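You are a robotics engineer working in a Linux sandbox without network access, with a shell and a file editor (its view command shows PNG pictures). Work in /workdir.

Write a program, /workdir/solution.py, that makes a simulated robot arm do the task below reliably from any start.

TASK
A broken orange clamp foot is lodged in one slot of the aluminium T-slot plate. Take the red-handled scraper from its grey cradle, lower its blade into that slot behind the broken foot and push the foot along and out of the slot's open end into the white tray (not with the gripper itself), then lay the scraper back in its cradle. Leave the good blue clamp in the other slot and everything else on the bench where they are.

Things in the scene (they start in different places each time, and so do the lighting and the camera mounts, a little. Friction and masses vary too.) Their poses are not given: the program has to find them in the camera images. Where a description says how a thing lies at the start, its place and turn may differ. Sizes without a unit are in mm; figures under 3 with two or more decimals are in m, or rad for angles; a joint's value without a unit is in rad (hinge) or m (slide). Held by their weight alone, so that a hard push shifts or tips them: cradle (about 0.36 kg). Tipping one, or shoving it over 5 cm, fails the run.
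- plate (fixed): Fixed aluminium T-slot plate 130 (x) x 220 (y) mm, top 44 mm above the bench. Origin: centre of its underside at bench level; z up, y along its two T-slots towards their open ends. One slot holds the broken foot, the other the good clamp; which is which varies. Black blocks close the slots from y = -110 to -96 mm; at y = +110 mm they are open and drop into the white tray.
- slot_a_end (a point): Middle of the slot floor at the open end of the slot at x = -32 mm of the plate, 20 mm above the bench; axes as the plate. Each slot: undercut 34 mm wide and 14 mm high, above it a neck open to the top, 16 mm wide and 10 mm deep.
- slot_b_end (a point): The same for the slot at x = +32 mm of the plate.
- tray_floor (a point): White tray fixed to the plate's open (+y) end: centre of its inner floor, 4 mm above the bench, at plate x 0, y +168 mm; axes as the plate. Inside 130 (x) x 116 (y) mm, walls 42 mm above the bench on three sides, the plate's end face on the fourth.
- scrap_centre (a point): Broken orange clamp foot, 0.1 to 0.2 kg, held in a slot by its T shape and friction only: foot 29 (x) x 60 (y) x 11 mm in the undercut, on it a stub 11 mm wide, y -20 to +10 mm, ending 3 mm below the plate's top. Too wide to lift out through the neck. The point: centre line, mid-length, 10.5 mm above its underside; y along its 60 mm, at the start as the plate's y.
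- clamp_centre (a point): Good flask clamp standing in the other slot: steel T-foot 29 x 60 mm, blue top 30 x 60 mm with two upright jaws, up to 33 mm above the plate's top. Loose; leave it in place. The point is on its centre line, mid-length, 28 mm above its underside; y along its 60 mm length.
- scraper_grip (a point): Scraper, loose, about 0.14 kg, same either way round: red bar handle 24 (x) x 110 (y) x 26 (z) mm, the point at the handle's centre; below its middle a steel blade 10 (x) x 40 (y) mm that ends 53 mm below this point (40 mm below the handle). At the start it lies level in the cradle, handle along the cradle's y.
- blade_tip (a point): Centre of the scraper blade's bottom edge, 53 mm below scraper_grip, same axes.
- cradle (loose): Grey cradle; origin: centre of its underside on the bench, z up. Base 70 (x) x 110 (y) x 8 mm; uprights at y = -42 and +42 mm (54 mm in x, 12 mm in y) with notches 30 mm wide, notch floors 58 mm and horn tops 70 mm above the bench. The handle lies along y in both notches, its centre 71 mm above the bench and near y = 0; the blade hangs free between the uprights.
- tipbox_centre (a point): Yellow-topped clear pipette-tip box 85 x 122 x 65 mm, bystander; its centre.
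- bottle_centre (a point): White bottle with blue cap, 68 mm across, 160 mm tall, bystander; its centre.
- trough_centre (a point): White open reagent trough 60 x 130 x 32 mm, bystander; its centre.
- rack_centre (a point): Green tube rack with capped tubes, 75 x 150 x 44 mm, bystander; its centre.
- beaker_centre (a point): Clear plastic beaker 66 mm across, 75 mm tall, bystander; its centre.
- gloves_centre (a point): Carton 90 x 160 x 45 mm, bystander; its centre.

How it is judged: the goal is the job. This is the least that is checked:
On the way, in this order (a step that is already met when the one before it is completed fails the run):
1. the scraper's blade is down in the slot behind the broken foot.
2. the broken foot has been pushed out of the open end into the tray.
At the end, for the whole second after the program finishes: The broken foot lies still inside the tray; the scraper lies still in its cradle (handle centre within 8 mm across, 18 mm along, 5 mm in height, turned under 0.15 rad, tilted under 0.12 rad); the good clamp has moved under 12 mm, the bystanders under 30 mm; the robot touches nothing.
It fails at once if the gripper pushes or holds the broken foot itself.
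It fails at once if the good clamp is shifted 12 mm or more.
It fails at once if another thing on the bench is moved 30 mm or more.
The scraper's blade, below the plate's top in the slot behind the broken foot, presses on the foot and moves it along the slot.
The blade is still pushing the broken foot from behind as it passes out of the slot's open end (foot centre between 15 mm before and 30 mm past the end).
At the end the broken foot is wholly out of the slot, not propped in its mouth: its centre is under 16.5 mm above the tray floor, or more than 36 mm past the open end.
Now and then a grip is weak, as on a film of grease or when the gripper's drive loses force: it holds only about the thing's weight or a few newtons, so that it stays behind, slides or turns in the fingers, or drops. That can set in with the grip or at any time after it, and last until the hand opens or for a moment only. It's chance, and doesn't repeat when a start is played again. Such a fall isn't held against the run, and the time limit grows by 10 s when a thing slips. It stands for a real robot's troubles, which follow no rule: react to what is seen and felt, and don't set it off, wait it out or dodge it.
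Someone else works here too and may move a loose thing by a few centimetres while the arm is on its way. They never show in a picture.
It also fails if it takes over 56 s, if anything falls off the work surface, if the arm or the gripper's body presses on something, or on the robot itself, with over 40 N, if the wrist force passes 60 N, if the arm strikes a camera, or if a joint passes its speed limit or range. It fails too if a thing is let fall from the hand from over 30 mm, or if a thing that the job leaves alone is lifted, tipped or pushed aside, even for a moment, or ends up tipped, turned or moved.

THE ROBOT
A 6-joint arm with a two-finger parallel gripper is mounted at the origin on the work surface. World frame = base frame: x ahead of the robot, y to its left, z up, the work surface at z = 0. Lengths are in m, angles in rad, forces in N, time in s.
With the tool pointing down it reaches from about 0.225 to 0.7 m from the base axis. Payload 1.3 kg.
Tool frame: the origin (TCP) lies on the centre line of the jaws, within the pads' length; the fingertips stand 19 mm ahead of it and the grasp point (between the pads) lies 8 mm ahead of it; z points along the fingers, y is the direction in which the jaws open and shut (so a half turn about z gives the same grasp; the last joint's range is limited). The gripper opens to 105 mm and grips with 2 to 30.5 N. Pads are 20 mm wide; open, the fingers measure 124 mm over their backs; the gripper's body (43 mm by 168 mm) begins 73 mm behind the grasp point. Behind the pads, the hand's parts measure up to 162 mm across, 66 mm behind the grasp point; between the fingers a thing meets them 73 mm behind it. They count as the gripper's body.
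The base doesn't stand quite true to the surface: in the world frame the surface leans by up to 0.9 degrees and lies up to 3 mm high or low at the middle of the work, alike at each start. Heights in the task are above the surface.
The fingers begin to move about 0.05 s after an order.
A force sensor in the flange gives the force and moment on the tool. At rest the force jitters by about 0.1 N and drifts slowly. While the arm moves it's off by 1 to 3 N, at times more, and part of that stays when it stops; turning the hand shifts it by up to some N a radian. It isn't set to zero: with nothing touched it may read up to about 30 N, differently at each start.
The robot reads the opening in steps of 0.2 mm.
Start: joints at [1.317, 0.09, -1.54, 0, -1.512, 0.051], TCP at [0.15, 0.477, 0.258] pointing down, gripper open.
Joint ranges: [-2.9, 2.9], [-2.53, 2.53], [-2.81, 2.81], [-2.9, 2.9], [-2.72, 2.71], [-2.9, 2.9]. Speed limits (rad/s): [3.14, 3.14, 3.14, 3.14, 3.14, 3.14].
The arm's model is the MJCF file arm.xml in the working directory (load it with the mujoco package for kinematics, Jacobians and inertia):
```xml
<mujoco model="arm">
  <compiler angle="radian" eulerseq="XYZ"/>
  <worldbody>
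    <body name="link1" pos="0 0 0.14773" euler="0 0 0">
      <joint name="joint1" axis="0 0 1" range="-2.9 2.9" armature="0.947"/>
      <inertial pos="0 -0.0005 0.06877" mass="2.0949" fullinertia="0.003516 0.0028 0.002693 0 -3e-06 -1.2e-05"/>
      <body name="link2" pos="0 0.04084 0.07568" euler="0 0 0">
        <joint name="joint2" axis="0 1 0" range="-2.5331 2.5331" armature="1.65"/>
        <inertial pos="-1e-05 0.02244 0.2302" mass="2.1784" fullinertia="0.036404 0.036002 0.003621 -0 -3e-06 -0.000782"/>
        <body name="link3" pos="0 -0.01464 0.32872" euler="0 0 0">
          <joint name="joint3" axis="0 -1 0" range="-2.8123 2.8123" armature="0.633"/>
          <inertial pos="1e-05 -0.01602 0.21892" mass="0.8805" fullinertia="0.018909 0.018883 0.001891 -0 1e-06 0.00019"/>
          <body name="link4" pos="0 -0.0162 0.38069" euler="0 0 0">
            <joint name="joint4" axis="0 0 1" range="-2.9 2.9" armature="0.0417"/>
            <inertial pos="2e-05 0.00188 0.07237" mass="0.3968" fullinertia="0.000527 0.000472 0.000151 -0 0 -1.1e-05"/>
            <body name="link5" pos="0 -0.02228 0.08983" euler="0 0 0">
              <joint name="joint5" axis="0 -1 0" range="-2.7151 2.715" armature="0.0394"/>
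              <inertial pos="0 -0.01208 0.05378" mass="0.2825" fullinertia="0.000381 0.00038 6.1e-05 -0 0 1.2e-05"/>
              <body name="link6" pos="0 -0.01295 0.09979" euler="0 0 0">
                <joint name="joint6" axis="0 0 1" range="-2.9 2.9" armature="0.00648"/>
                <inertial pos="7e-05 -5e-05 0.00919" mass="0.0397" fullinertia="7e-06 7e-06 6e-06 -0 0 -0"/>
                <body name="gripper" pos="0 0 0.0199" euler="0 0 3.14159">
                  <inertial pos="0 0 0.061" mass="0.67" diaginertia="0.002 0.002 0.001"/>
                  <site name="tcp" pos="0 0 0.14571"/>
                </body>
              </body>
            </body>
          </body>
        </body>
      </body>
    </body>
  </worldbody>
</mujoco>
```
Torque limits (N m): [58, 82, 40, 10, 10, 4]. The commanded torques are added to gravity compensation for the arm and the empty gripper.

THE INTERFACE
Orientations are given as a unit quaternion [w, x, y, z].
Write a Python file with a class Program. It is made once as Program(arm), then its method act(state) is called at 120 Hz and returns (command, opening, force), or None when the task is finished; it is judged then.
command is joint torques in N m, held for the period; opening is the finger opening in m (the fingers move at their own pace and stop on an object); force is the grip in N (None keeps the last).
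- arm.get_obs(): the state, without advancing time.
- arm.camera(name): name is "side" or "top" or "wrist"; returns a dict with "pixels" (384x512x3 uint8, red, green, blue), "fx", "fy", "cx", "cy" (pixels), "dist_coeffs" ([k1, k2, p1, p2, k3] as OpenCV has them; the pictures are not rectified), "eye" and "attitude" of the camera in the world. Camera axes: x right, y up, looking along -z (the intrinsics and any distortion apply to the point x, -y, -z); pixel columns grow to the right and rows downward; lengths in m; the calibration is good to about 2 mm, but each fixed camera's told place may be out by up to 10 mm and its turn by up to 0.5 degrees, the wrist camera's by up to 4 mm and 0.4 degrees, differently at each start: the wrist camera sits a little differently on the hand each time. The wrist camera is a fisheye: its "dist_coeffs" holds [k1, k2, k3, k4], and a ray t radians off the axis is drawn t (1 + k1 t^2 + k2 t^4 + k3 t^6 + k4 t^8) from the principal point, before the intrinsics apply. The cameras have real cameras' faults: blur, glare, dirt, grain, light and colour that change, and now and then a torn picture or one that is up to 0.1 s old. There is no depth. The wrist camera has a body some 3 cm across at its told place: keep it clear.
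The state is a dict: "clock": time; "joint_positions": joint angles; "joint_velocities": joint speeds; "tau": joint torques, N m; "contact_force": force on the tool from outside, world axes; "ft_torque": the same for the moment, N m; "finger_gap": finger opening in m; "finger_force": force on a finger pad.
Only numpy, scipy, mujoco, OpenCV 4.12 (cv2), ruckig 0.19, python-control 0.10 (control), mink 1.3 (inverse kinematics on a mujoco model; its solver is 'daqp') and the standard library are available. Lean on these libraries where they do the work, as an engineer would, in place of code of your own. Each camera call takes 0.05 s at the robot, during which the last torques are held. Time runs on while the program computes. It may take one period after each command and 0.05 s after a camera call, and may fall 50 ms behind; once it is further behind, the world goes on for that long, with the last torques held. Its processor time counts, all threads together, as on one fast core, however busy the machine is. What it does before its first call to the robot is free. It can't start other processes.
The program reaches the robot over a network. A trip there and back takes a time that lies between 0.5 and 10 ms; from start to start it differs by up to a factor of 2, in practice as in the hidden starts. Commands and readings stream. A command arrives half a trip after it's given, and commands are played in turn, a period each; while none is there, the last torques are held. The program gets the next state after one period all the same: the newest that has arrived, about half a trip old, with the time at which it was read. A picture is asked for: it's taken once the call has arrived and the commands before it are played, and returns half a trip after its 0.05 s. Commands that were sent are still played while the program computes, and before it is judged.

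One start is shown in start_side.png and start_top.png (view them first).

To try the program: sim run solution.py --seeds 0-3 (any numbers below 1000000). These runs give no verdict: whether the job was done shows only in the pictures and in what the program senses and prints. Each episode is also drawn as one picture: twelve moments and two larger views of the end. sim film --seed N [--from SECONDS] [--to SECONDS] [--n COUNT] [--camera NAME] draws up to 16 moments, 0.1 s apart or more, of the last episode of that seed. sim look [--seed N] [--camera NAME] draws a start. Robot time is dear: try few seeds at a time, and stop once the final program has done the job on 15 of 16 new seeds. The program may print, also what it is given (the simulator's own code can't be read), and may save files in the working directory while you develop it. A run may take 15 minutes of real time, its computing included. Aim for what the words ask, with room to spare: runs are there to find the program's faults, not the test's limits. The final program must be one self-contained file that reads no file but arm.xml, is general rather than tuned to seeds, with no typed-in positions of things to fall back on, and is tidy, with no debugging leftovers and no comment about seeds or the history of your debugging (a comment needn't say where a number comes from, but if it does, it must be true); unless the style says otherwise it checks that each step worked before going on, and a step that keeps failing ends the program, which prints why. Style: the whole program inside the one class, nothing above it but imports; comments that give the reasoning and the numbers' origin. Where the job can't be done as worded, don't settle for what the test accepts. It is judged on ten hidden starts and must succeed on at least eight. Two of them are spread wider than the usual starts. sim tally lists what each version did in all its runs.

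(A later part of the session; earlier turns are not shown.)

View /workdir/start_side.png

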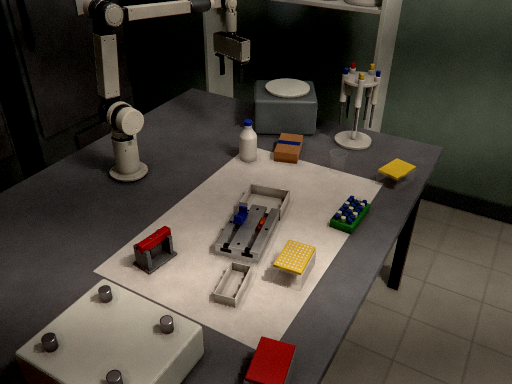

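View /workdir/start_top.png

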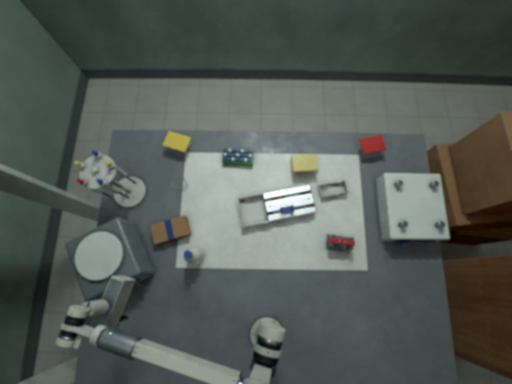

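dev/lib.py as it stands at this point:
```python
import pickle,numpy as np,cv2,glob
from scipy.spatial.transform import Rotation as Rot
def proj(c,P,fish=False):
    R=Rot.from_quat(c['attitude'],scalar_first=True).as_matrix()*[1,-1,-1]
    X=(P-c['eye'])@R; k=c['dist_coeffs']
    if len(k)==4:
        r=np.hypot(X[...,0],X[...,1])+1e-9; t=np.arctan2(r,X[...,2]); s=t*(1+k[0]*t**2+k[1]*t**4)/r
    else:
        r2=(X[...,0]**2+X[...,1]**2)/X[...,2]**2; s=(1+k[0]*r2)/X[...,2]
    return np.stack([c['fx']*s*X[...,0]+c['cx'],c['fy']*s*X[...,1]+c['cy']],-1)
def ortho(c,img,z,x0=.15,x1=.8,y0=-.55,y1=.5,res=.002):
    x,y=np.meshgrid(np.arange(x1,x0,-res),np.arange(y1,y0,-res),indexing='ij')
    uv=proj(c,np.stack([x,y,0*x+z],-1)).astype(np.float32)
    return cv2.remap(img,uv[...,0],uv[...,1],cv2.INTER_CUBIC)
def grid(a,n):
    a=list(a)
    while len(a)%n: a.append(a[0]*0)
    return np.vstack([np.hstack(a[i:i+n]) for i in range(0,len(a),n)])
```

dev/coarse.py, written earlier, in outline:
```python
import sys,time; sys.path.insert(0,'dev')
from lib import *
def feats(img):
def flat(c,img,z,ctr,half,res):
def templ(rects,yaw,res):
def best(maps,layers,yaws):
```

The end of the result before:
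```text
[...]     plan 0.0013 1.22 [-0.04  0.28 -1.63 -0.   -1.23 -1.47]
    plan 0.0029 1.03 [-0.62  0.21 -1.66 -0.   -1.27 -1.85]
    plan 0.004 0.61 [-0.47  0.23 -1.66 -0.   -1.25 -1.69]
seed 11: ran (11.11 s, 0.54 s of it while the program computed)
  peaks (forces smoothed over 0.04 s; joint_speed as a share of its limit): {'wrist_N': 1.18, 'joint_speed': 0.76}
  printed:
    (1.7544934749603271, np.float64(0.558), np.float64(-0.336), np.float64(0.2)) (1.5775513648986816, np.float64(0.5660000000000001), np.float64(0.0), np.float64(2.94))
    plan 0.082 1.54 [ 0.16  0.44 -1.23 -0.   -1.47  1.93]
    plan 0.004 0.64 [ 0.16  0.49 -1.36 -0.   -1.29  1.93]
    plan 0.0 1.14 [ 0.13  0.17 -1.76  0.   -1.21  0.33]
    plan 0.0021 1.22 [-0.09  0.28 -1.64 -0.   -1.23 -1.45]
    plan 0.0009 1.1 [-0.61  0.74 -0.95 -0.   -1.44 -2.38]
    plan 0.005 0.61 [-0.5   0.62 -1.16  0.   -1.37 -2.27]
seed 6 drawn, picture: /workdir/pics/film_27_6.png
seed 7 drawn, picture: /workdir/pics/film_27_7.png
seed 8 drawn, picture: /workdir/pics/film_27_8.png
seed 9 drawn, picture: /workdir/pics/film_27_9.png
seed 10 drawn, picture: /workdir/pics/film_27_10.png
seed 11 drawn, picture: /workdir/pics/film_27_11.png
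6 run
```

```bash
cd /workdir; cat > dev/v3.py <<'E'
import sys; sys.path.insert(0,'dev')
from lib import *
import matplotlib; matplotlib.use('Agg'); import matplotlib.pyplot as plt
T=[];U=[];f,A=plt.subplots(6,4,figsize=(20,13))
for k,fn in enumerate(sorted(glob.glob('data/w/*'))):
    log,pics,co=pickle.load(open(fn,'rb')); L=np.array(log)
    for tag,n,P,st,_ in pics[2:]:
        im=np.median([c['pixels'] for c in P],0).astype(np.uint8)[...,::-1]
        if tag in 'AB': T.append(cv2.resize(im[30:250,186:326],None,fx=3,fy=3,interpolation=cv2.INTER_CUBIC))
        if tag in 'SH': U.append(cv2.resize(im[100:265,196:306],None,fx=4,fy=4,interpolation=cv2.INTER_CUBIC))
    t=L[:,0];q,v,qr,vr,ar,tau,res,tm=[L[:,1+6*i:7+6*i] for i in range(8)]
    A[k,0].plot(t,L[:,-3:]*1e3);A[k,1].plot(t,(qr-q)*1e3);A[k,2].plot(v[:,:3],res[:,:3],'.',ms=2);A[k,3].plot(v[:,3:],res[:,3:],'.',ms=2)
for x in A.flat:x.grid()
plt.tight_layout();plt.savefig('m3.png',dpi=80)
cv2.imwrite('m1.png',grid(T,4));cv2.imwrite('m2.png',grid(U,4))
E
python dev/v3.py
```

View /workdir/m1.png

View /workdir/m2.png

View /workdir/m3.png

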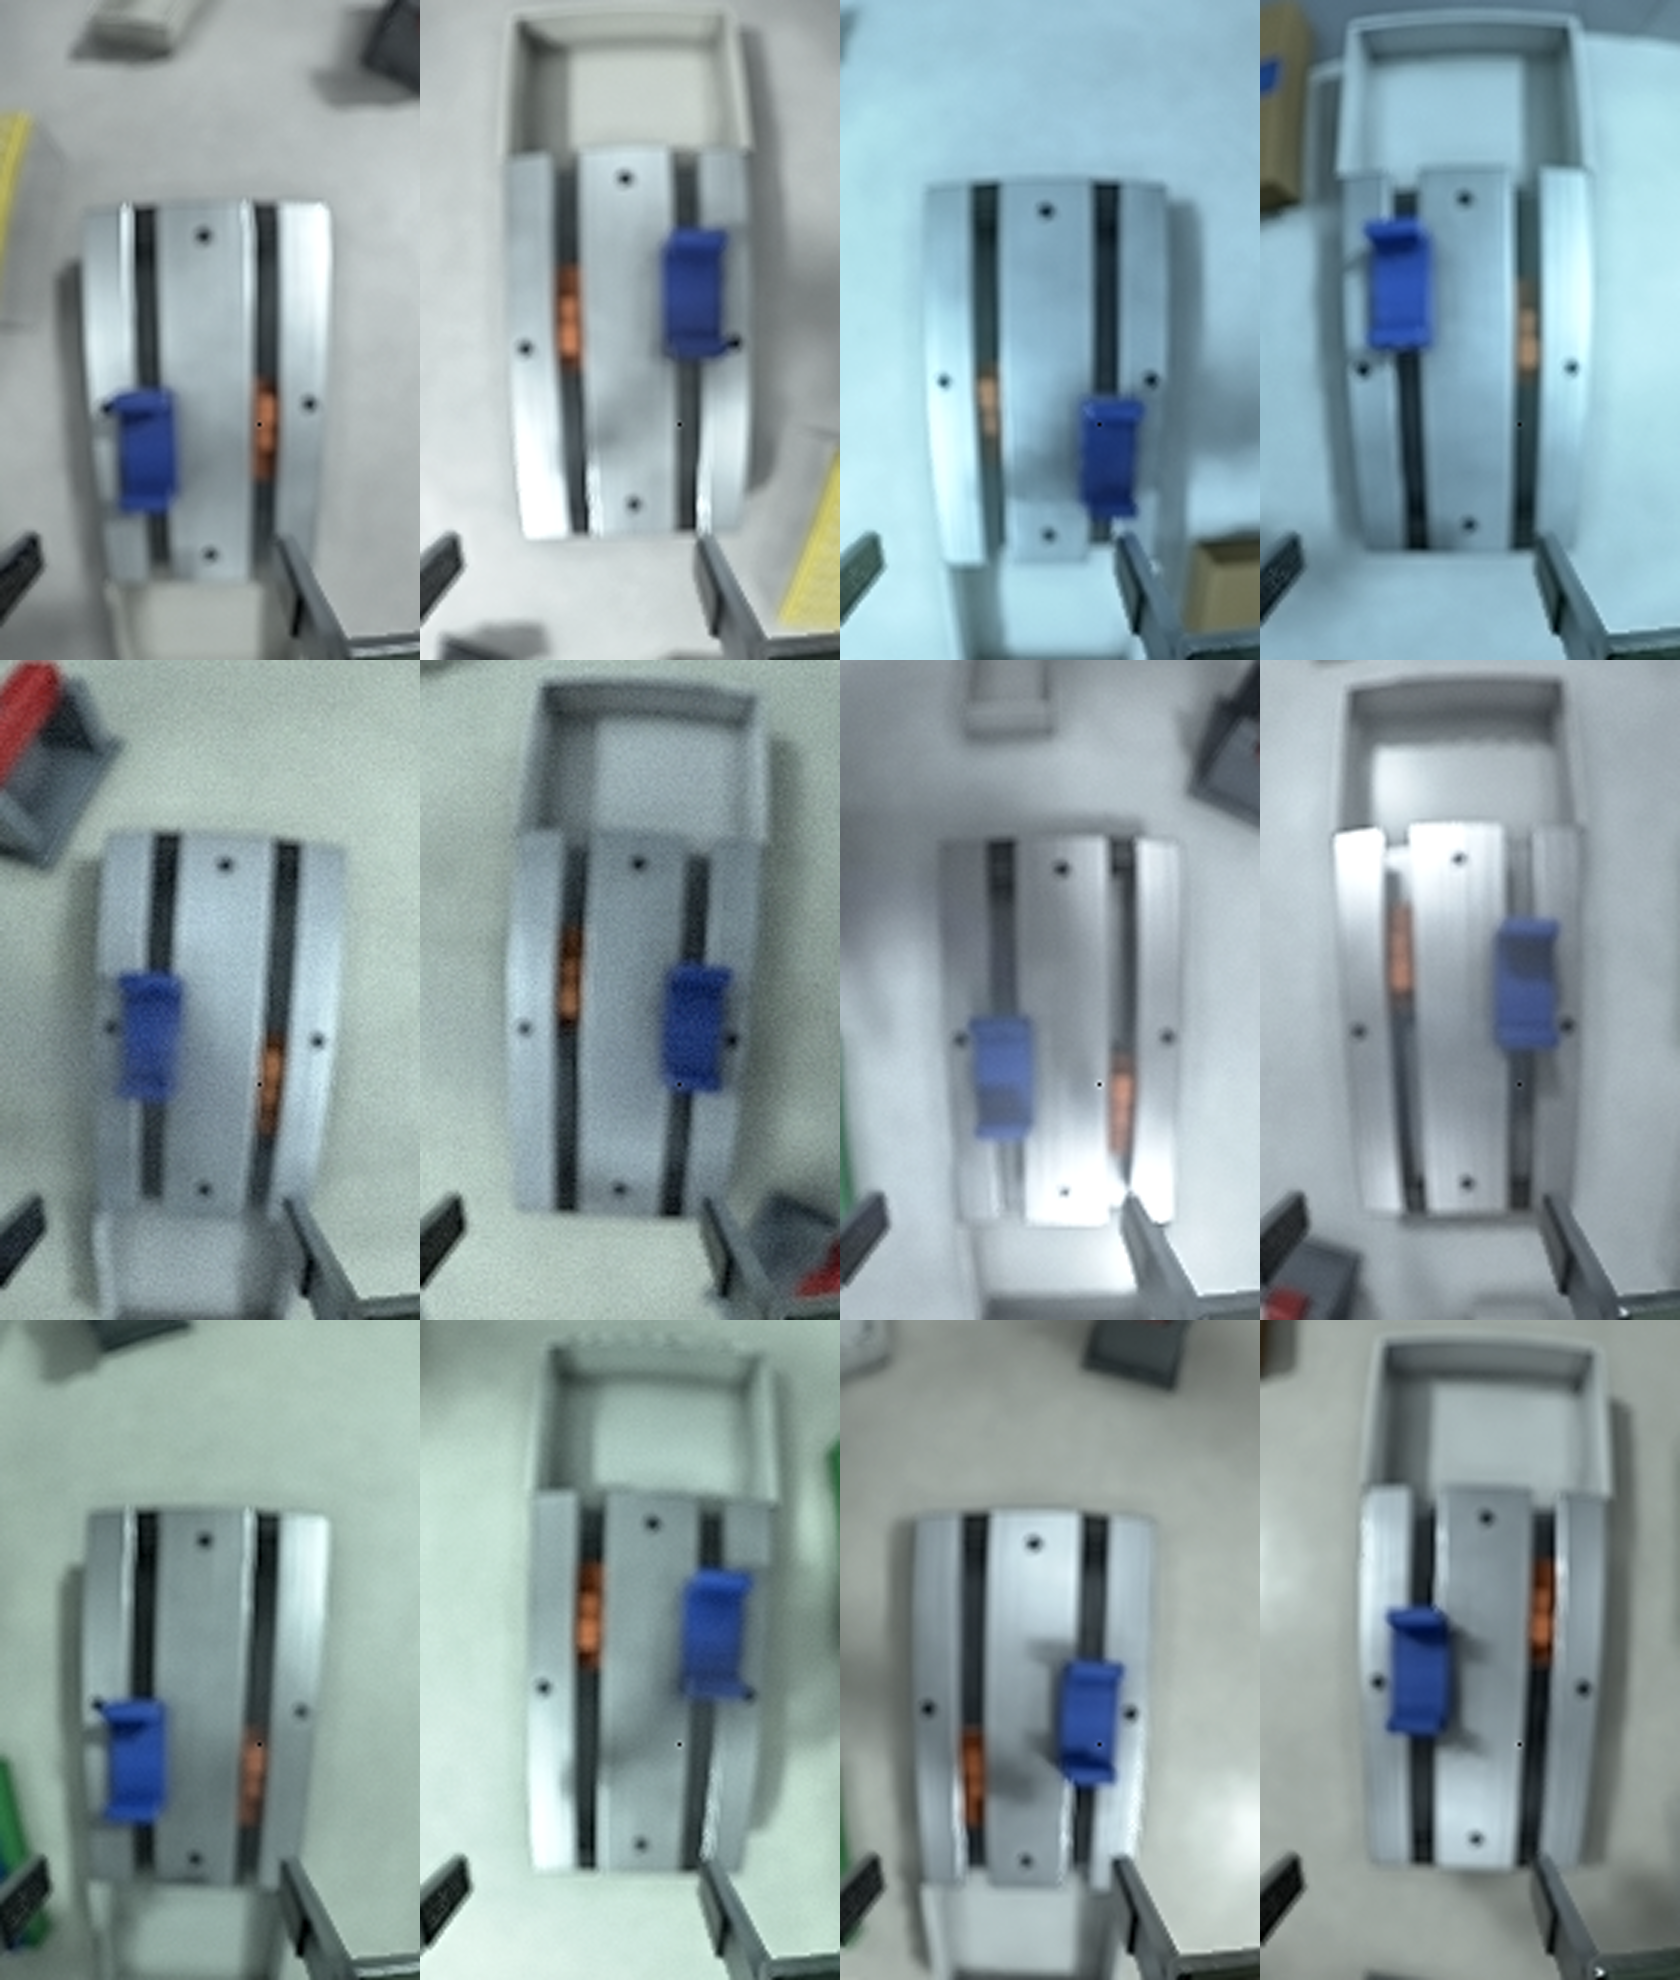

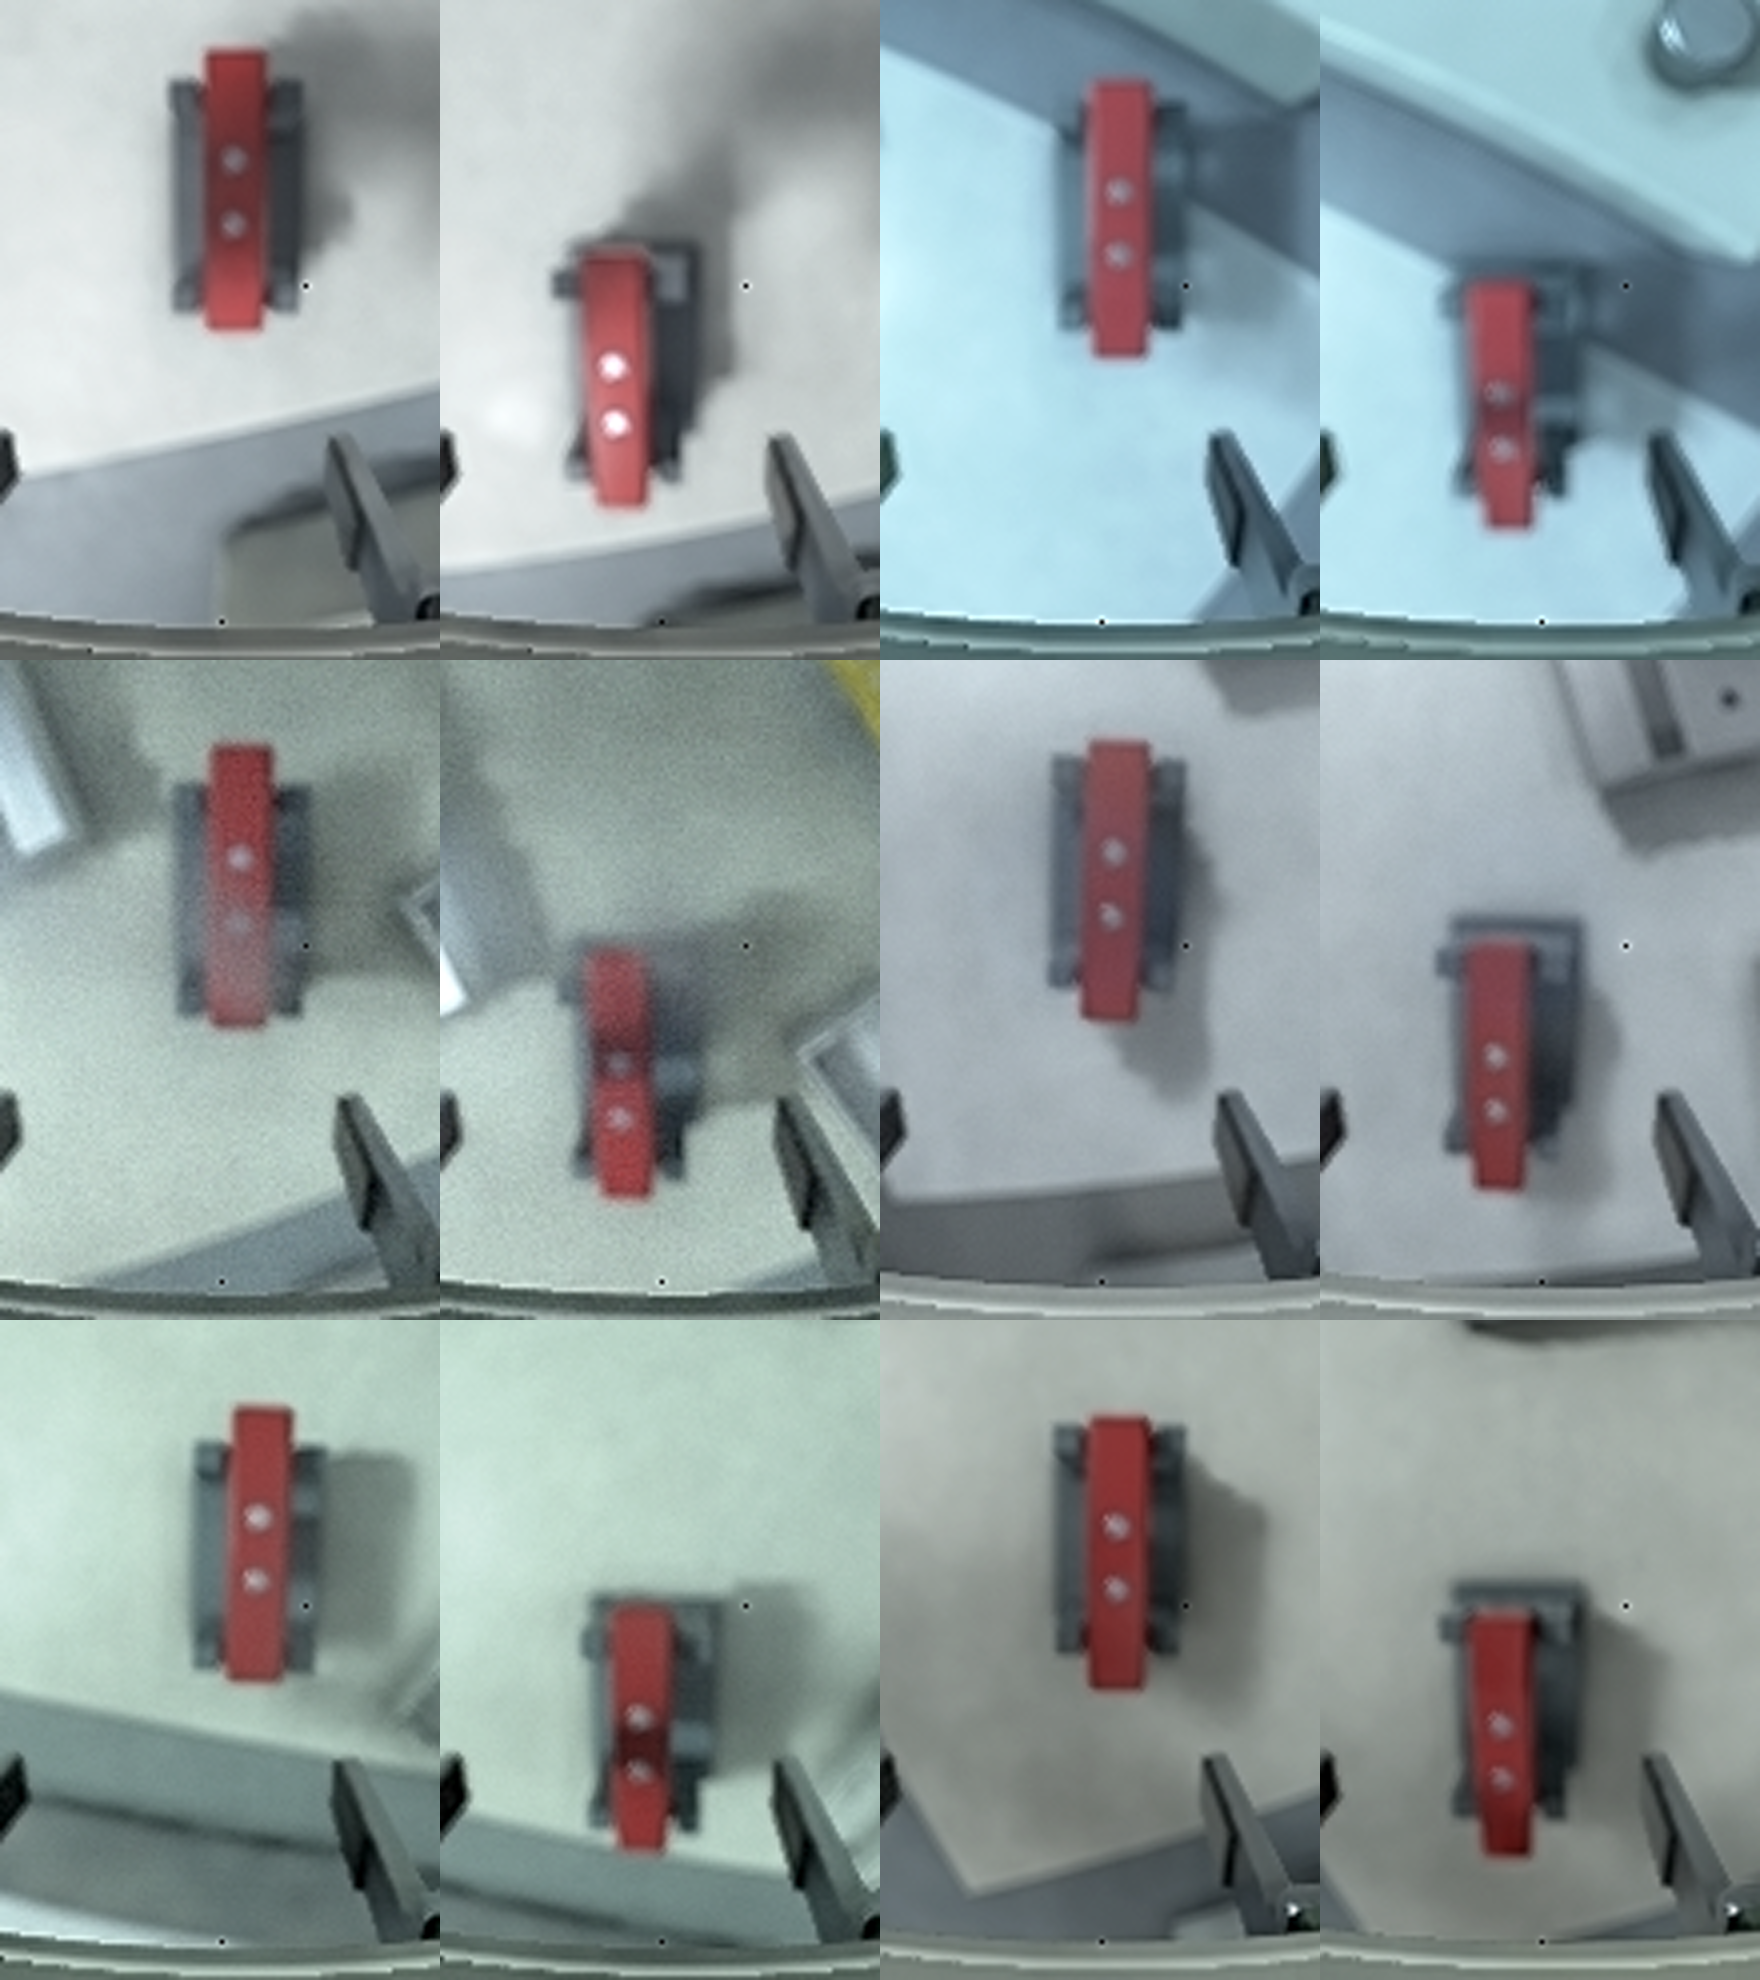

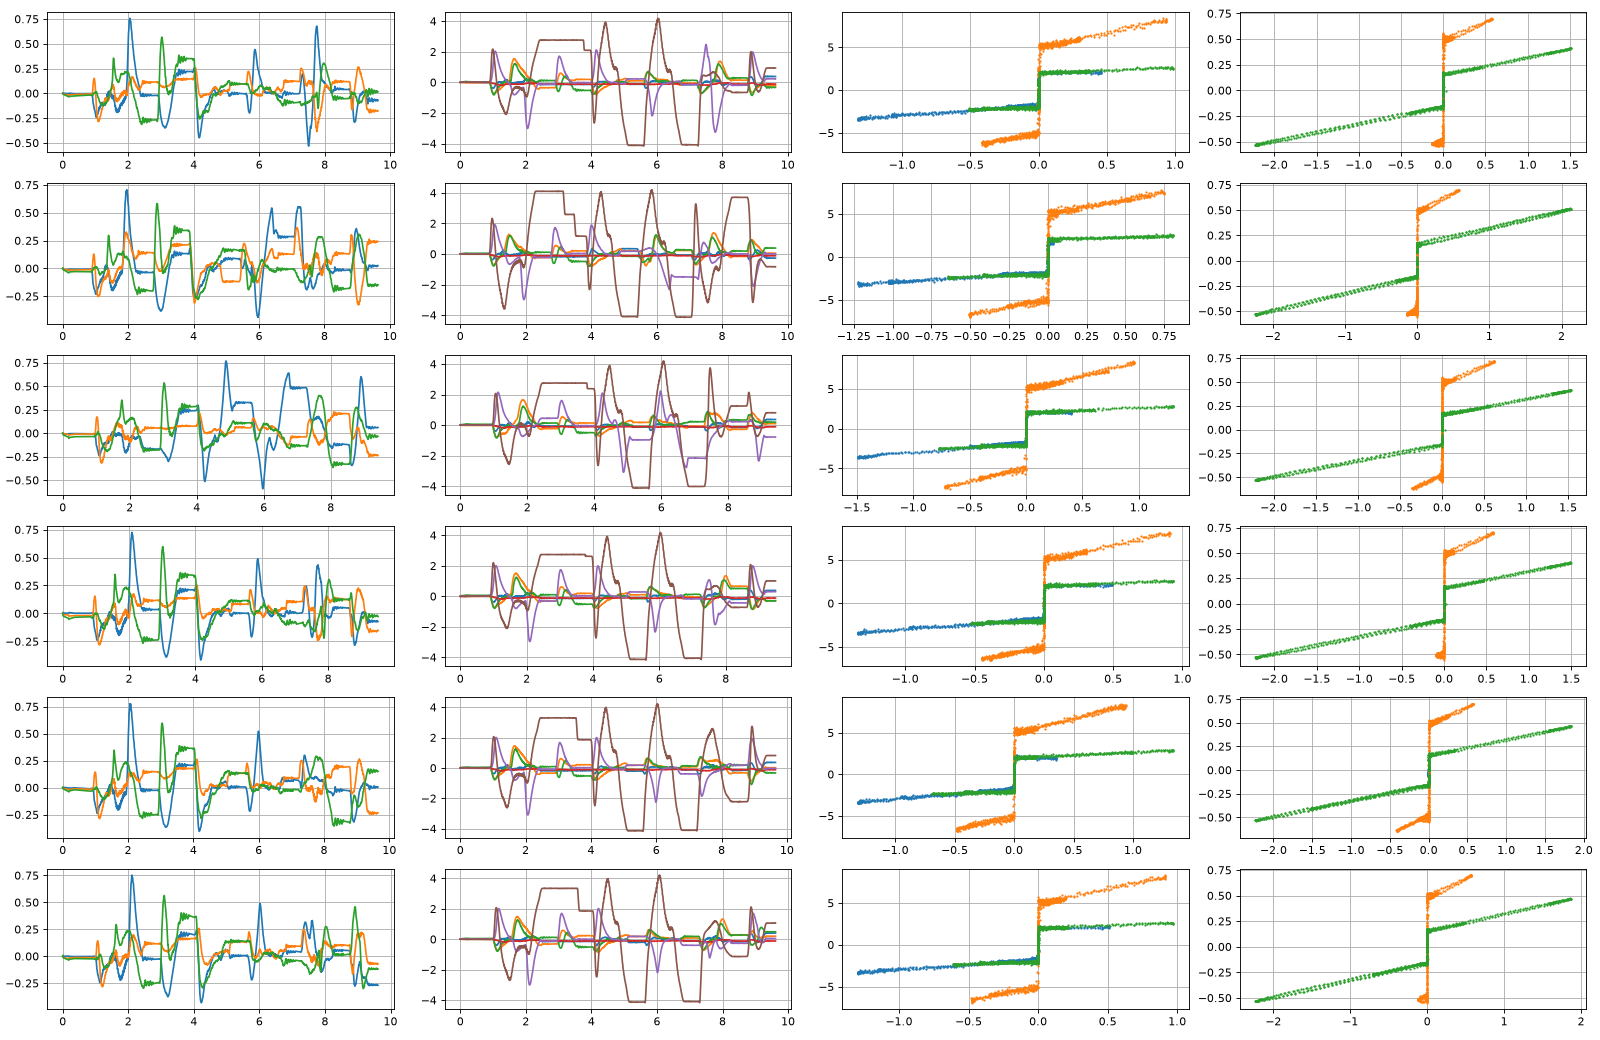

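```bash
cd /workdir; cat > dev/dots.py <<'E'
import sys; sys.path.insert(0,'dev')
from coarse import *
import coarse
from scipy.optimize import least_squares
np.set_printoptions(precision=2,suppress=True,linewidth=200)
D0=np.array([[0,92,44],[0,-92,44],[53,0,44],[-53,0,44]])/1e3
acc=[]
for fn in sorted(glob.glob('data/w/*')):
    log,pics,(h,(x,y,a))=pickle.load(open(fn,'rb')); obs=[]; V=[]
    for tag,n,P,st,_ in pics[2:6]:
        c=P[0]; L=np.median([c['pixels'].mean(2)/np.median(c['pixels'][60:230,150:360]) for c in P],0).astype(np.float32); L=cv2.GaussianBlur(L,(0,0),.7); V.append((c,L))
        cl=cv2.morphologyEx(L,cv2.MORPH_CLOSE,cv2.getStructuringElement(2,(11,11))); d=(cl-L)/cl
        ring=np.zeros((11,11),np.uint8); cv2.circle(ring,(5,5),4,1); spot=np.maximum(0,cv2.erode(L,ring)-L)/cl
        o=flat(c,spot,.044,(x,y),(.16,.16),.002); b=[]
        for aa in a+np.arange(-.1,.1,.02):
            S=cv2.filter2D(o,-1,templ([(p[0]*1e3,p[1]*1e3,6,6,1) for p in D0],aa,.002))[65:96,65:96]; _,m,_,(i,j)=cv2.minMaxLoc(S); b.append((m,x+(i-15)*.002,y+(j-15)*.002,aa))
        m,xx,yy,aa=max(b)
        for k,uv in enumerate(proj(c,Rot.from_euler('z',aa).apply(D0)+[xx,yy,0])):
            i,j=np.round(uv).astype(int); w=spot[j-3:j+4,i-3:i+4]; jj,ii=np.unravel_index(w.argmax(),w.shape); i+=ii-3;j+=jj-3
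            if w.max()<.12: continue
            W=np.maximum(0,d[j-3:j+4,i-3:i+4]-.5*d[j,i]); g=np.arange(-3,4); obs.append((len(V)-1,k,i+W.sum(0)@g/W.sum(),j+W.sum(1)@g/W.sum(),w.max()))
    def cam(c,p):
        R=Rot.from_quat(c['attitude'],scalar_first=True); c=dict(c); c['eye']=c['eye']+R.apply(p[6:9]/1e3); c['attitude']=(R*Rot.from_rotvec(p[9:12]/1e3)).as_quat(scalar_first=True); return c
    def w(p,X): return Rot.from_euler('ZYX',[a+p[3]/1e3,p[4]/1e3,p[5]/1e3]).apply(X)+[x,y,0]+p[:3]/1e3
    def r(p):
        D=D0*np.c_[[p[12]/53]*4,[p[13]/92]*4,[1]*4]
        return np.r_[np.ravel([proj(cam(V[v][0],p),w(p,D[k]))-(i,j) for v,k,i,j,_ in obs])/.15,p[:12]/[50,50,3,200,10,10,2.5,2.5,2.5,4,4,4]]
    s=least_squares(r,np.r_[np.zeros(12),53,92],loss='soft_l1'); print(len(obs),s.x,'rms',np.std(s.fun[:-12])*.15,np.abs(s.fun[:-12]).max()*.15)
    X,Y=np.meshgrid(np.arange(-80,80.1,.25),np.arange(130,-130.1,-.25)); G=np.stack([X,Y,0*X+44],-1)/1e3
    for c,L in V[1:]:
        uv=proj(cam(c,s.x),w(s.x,G.reshape(-1,3)).reshape(G.shape)).astype(np.float32); acc.append(cv2.remap(L,uv[...,0],uv[...,1],cv2.INTER_CUBIC))
im=cv2.cvtColor(np.clip(np.median(acc,0)*200,0,255).astype(np.uint8),8)
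for X in(-65,-40,-24,24,40,65): im[::6,(X+80)*4]=(0,0,255)
for Y in(-110,110,-96): im[(130-Y)*4,::6]=(0,0,255)
cv2.imwrite('m1.png',im)
E
python dev/dots.py
```

View /workdir/m1.png

```text
15 [-1.55 16.51 -1.41 23.05 13.77  0.99  2.38  1.68  1.6  -0.97  1.53  0.41 55.58 90.14] rms 0.10439450255572343 0.318374137939145
16 [ 1.1   3.57 -0.8   7.16 -5.5   3.92  2.58  0.29  0.69  3.43 -0.05 -0.05 55.88 90.08] rms 0.1263939810130306 0.39323019575897433
15 [ -1.22   0.22  -0.02 -61.2    8.69   5.14   0.05   0.67   0.22   1.28  -1.35  -0.37  55.17  89.61] rms 0.16482722252730733 0.7280628657806005
16 [-5.89  2.24 -1.12 18.68  8.04  4.44 -0.26  0.86  1.11 -3.76  0.97  0.27 56.03 89.87] rms 0.06236599967655832 0.140614034470957
15 [  8.68   3.4   -2.35 -33.47   4.59   5.64   0.41   2.88   3.06   1.65   3.71   0.87  55.84  90.11] rms 0.04673986302063151 0.1623498506612151
16 [ 10.4    6.07  -1.75 -31.96  -6.02  10.73   3.11   2.77   2.24  -0.76  -4.43  -0.9   55.36  89.43] rms 0.04402510273572986 0.10516197093647861
/workdir/dev/dots.py:12: RuntimeWarning: invalid value encountered in divide
  cl=cv2.morphologyEx(L,cv2.MORPH_CLOSE,cv2.getStructuringElement(2,(11,11))); d=(cl-L)/cl
/workdir/dev/dots.py:13: RuntimeWarning: invalid value encountered in divide
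  ring=np.zeros((11,11),np.uint8); cv2.circle(ring,(5,5),4,1); spot=np.maximum(0,cv2.erode(L,ring)-L)/cl
```

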